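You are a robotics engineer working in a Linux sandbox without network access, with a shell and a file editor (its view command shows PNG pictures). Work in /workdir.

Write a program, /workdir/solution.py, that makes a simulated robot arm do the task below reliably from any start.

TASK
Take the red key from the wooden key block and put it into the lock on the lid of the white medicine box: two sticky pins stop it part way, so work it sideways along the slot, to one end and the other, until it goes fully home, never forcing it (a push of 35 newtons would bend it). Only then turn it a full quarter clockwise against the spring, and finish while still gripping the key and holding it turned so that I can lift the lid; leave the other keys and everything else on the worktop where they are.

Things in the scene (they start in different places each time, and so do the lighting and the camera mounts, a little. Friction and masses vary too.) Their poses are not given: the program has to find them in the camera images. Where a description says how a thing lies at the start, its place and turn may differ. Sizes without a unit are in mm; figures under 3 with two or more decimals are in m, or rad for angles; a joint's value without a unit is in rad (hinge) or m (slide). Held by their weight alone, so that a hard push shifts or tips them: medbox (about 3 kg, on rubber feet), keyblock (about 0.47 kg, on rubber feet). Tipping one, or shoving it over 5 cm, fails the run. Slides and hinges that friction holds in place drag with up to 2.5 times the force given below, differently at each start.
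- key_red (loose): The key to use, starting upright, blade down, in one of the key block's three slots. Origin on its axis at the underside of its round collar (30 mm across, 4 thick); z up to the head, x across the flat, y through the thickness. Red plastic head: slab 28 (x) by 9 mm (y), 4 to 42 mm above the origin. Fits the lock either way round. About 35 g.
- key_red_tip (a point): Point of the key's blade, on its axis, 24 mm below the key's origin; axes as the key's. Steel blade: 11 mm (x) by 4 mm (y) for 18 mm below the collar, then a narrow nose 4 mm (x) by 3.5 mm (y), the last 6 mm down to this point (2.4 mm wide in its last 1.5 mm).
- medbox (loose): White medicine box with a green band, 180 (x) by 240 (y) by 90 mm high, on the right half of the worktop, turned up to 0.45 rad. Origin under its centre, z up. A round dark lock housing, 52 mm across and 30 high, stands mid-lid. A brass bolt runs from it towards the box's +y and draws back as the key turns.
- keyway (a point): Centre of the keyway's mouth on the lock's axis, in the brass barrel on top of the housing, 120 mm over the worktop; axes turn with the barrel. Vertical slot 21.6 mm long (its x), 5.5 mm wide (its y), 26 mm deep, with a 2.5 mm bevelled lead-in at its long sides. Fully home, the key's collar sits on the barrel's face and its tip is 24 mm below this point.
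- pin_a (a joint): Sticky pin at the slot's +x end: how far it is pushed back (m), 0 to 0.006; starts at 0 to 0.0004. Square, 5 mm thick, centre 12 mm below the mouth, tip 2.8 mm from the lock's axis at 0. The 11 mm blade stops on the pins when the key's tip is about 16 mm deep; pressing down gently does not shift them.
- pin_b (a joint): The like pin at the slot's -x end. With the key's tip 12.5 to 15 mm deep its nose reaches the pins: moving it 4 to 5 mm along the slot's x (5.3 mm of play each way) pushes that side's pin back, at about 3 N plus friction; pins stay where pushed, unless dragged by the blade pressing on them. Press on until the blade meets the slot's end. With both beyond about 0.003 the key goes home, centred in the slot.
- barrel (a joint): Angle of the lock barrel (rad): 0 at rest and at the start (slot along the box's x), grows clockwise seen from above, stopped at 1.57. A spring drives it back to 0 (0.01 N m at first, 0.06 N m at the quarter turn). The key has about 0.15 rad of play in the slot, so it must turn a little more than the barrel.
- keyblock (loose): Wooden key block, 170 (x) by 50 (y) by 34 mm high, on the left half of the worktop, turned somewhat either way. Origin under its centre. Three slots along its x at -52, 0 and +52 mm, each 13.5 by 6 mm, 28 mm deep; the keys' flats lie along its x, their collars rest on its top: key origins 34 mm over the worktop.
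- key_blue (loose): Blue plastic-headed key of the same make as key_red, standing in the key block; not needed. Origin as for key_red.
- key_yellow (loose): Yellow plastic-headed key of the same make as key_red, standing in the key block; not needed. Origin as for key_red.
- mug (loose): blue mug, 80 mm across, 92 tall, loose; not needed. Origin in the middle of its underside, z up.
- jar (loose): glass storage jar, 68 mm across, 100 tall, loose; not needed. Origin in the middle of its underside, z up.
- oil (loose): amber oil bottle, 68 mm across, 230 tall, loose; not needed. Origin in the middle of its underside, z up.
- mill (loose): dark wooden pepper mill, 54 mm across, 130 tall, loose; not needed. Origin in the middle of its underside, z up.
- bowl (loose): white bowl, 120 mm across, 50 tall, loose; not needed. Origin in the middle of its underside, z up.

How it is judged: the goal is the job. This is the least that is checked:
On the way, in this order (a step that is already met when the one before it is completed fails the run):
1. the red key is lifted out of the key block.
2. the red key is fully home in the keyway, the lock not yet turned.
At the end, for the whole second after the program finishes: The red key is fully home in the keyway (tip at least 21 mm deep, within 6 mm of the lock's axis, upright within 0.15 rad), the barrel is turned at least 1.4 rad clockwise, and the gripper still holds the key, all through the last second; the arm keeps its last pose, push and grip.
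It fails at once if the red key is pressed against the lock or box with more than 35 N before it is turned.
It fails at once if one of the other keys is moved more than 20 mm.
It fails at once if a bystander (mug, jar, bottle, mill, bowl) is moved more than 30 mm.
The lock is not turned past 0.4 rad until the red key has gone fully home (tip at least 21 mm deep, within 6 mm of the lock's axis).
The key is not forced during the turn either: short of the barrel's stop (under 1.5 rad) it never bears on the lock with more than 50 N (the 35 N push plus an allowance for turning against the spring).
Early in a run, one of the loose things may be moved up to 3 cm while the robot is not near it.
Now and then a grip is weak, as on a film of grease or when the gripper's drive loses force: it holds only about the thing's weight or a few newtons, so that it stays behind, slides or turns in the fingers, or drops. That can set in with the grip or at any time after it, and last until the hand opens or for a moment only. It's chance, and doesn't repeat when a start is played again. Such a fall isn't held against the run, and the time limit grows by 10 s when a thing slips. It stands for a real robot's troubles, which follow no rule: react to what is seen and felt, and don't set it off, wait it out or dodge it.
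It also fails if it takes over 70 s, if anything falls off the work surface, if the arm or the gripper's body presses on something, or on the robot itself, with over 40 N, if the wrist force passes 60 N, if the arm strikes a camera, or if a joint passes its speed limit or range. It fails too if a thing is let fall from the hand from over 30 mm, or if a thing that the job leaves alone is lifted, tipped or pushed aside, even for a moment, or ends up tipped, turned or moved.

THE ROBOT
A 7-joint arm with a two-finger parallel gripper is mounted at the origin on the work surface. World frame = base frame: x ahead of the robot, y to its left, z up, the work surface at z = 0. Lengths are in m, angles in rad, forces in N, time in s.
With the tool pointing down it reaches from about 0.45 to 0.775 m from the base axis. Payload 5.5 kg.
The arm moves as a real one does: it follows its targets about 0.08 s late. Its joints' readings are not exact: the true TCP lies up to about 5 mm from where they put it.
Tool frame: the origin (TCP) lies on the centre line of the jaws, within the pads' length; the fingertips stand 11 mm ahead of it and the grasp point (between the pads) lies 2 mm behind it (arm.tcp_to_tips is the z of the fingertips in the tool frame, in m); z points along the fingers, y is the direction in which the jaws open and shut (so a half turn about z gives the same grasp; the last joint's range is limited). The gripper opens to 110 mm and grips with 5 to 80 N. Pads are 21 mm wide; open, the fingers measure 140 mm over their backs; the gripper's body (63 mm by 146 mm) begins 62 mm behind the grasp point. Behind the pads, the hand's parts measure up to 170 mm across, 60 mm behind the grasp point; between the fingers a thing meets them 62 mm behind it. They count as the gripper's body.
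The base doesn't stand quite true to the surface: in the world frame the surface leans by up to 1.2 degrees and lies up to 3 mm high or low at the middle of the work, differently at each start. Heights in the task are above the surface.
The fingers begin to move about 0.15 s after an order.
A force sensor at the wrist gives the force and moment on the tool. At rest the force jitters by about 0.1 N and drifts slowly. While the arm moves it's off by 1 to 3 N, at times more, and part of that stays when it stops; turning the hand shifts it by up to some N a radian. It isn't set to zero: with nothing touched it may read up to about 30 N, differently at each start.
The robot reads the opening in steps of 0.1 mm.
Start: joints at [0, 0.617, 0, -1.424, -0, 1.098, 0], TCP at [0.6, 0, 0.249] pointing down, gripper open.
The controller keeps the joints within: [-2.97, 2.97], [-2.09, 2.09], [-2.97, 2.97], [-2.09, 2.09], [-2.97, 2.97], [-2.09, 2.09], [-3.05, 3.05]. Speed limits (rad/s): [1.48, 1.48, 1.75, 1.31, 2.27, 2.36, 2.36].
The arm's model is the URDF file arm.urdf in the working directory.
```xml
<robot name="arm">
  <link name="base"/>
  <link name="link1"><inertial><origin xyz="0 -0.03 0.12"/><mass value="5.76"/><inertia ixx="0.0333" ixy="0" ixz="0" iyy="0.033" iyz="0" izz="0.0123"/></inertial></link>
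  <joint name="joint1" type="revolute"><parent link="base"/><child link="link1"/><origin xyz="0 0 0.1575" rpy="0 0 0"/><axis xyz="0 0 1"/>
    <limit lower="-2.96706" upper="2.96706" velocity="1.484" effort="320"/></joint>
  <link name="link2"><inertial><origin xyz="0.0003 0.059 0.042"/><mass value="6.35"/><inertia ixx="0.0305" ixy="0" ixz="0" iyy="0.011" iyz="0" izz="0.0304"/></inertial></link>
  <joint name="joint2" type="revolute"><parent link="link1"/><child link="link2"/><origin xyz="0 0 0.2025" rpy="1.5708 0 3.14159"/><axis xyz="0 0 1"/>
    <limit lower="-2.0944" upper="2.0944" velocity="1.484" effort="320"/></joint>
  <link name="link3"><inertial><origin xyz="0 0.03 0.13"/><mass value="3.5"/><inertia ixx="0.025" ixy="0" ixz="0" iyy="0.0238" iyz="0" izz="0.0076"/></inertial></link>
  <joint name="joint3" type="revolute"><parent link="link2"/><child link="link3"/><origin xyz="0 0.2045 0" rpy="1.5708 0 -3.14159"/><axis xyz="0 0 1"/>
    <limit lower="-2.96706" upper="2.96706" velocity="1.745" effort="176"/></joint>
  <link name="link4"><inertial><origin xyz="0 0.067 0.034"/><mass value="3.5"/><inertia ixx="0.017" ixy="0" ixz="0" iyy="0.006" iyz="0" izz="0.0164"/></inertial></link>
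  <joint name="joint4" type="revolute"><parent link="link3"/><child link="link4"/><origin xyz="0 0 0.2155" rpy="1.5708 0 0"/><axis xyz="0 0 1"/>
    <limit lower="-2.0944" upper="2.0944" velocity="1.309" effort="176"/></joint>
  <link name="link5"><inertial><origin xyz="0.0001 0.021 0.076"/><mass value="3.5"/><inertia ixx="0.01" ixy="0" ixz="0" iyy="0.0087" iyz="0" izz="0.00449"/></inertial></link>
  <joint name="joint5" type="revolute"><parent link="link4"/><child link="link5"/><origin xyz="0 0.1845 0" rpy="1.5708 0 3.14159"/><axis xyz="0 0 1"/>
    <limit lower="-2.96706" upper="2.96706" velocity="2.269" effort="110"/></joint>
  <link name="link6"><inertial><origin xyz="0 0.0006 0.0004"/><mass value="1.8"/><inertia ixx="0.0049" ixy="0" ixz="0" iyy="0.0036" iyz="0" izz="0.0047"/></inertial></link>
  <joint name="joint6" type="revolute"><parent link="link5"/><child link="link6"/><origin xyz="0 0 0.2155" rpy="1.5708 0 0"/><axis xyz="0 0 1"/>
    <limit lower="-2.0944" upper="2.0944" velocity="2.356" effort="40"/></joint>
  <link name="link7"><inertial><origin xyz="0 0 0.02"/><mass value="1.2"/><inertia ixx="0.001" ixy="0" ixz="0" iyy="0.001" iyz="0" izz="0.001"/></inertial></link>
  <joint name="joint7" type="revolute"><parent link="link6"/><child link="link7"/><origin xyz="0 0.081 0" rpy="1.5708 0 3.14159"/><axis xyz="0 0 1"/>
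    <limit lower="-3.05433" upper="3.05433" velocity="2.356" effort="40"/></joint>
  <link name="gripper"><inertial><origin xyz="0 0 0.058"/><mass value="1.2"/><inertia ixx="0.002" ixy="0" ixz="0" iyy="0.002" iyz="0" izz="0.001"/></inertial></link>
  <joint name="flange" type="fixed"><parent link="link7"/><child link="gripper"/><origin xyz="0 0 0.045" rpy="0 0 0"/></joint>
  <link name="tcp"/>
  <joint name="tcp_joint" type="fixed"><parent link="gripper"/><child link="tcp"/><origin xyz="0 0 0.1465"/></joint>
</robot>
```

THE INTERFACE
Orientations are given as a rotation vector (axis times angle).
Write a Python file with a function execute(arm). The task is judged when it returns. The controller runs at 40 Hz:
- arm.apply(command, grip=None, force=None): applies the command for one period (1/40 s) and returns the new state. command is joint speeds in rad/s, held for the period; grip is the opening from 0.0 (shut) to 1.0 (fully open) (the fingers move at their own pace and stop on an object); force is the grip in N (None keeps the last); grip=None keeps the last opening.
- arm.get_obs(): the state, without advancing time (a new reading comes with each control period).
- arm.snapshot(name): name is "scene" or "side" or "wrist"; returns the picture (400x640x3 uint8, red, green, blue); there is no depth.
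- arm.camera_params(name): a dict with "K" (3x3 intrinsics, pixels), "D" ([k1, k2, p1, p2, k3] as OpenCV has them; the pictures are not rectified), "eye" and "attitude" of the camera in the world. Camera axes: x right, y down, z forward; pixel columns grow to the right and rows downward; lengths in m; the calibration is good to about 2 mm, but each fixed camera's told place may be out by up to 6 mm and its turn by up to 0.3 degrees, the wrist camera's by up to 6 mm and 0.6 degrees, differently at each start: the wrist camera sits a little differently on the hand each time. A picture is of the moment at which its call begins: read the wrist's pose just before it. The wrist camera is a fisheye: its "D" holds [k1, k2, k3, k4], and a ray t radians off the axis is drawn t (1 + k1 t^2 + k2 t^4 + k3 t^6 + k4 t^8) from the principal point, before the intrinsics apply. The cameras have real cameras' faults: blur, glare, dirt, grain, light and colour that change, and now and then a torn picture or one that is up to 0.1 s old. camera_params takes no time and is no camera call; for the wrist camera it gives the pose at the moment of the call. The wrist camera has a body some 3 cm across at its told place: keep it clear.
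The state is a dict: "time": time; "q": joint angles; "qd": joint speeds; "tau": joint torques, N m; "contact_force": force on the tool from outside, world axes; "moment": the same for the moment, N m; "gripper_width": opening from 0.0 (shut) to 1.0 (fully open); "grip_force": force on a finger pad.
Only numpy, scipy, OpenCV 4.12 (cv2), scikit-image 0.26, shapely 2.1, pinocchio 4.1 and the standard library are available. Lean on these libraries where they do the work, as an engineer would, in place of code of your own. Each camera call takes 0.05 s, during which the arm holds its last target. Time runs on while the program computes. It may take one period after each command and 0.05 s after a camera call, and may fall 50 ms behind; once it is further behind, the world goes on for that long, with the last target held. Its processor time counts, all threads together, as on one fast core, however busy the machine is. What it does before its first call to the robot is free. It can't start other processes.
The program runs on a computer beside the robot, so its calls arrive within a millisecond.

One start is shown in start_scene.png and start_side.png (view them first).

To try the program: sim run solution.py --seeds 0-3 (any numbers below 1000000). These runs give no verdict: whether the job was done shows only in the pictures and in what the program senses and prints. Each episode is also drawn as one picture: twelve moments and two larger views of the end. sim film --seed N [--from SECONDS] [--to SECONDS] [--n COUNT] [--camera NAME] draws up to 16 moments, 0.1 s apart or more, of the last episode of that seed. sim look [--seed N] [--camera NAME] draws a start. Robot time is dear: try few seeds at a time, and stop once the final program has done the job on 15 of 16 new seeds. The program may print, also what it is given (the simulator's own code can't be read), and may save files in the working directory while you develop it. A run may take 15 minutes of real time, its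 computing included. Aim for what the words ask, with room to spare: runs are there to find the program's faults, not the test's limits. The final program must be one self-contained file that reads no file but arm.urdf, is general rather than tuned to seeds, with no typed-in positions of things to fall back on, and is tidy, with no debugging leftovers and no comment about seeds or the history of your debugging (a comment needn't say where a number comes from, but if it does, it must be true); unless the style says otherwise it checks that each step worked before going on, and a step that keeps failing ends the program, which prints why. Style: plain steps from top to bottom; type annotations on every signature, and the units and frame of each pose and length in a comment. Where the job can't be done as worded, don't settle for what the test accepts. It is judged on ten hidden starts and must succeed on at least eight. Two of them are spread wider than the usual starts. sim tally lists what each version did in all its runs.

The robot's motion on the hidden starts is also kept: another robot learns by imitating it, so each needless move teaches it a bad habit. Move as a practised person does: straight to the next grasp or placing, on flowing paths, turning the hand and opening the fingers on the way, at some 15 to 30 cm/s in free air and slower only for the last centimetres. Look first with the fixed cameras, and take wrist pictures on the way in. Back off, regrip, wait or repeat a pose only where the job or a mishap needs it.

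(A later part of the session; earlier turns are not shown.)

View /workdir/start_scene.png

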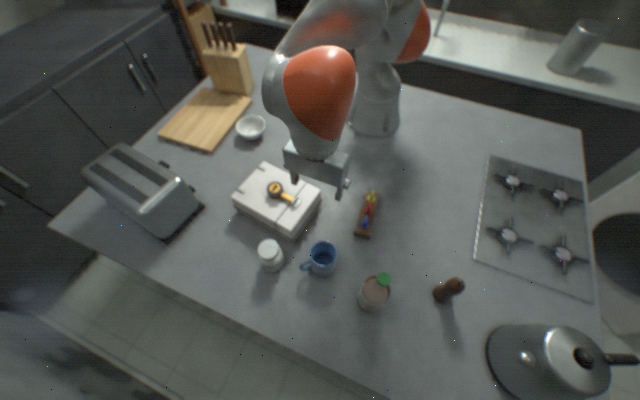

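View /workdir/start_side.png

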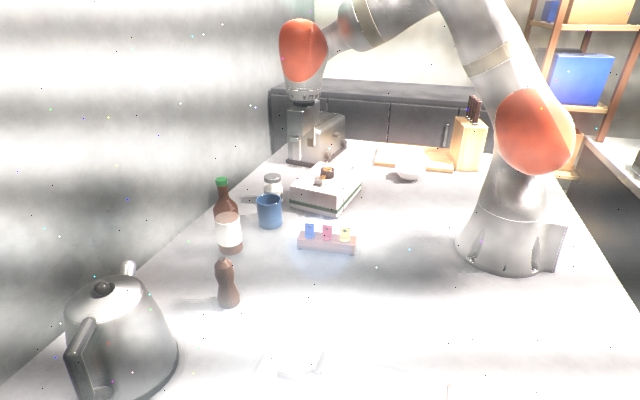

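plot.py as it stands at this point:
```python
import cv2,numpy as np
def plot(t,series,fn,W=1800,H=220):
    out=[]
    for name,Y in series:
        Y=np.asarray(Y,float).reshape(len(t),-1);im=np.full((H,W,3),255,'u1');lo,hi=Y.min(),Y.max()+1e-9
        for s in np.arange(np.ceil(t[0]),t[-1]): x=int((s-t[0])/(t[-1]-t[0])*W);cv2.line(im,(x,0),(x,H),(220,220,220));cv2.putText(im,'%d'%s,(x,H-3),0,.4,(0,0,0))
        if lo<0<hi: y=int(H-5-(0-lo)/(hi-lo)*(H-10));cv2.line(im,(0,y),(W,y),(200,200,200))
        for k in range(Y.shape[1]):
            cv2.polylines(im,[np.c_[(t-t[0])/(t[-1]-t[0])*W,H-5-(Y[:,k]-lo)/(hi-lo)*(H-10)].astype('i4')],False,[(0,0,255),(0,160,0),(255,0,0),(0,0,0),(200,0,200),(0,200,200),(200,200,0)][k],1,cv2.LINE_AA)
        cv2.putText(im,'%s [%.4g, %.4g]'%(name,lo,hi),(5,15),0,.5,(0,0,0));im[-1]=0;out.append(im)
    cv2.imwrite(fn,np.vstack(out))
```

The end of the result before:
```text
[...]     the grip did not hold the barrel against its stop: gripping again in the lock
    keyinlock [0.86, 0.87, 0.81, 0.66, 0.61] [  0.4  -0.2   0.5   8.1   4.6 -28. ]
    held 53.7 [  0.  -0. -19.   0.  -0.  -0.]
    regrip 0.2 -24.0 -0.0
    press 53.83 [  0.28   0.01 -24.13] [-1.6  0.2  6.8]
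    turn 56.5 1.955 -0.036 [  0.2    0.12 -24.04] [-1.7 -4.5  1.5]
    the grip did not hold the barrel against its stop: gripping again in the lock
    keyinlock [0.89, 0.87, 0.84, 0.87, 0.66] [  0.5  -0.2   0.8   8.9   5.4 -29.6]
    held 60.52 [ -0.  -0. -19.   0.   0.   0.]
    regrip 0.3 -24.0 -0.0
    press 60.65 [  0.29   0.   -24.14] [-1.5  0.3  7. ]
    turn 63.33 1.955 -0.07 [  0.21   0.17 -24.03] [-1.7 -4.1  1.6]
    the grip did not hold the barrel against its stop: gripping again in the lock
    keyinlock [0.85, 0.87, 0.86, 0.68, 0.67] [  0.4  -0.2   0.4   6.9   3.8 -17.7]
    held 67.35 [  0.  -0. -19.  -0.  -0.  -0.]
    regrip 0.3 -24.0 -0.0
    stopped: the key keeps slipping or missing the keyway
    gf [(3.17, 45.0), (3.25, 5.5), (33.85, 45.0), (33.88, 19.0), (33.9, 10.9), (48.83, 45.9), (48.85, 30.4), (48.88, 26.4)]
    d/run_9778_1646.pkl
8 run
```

```bash
cd /workdir; cat > t10.py <<'E'
from cur import *
from plot import plot
import pickle,sys
out=[]
for f,t0,t1 in [('9770_1574',11.4,16.3),('9778_1646',13,17.8),('9646_1519',12,15),('9818_1791',11.7,15)]:
    log=pickle.load(open(f'd/run_{f}.pkl','rb'))[0];L=[o for o,q in log if t0<o['time']<t1];t=np.array([o['time'] for o in L])
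    A=lambda k:np.array([o[k] for o in L])-L[0][k]
    print(f,log[0][0]['moment'],log[0][0]['contact_force'])
    plot(t,[('q7',A('q')[:,6]),('Mz',A('moment')[:,2]),('tau7',A('tau')[:,6]),('Mxy',A('moment')[:,:2]),('F',A('contact_force'))],'z.png',W=900,H=150);out.append(cv2.imread('z.png'))
cv2.imwrite('z.png',np.vstack([np.hstack(out[:2]),np.hstack(out[2:])]))
E
python3 t10.py; sim film --seed 6 --from 11.3 --to 14.3 --n 8 --camera wrist
```

View /workdir/z.png

```text
9770_1574 [0.78152643 0.21853969 0.79742485] [-9.48019201 23.93624823  2.7242402 ]
9778_1646 [-0.13712468 -0.31071001  0.58289987] [ 5.94139345 31.22336736 18.12435413]
9646_1519 [-0.00300965 -0.09589764 -0.01080714] [ 8.38217466e+00 -5.82710755e-03  7.37505818e-01]
9818_1791 [ 0.21811822  0.13213142 -0.21200122] [ -9.47395661  -6.31896747 -13.47308201]
picture: /workdir/pics/part_0_6.png
```

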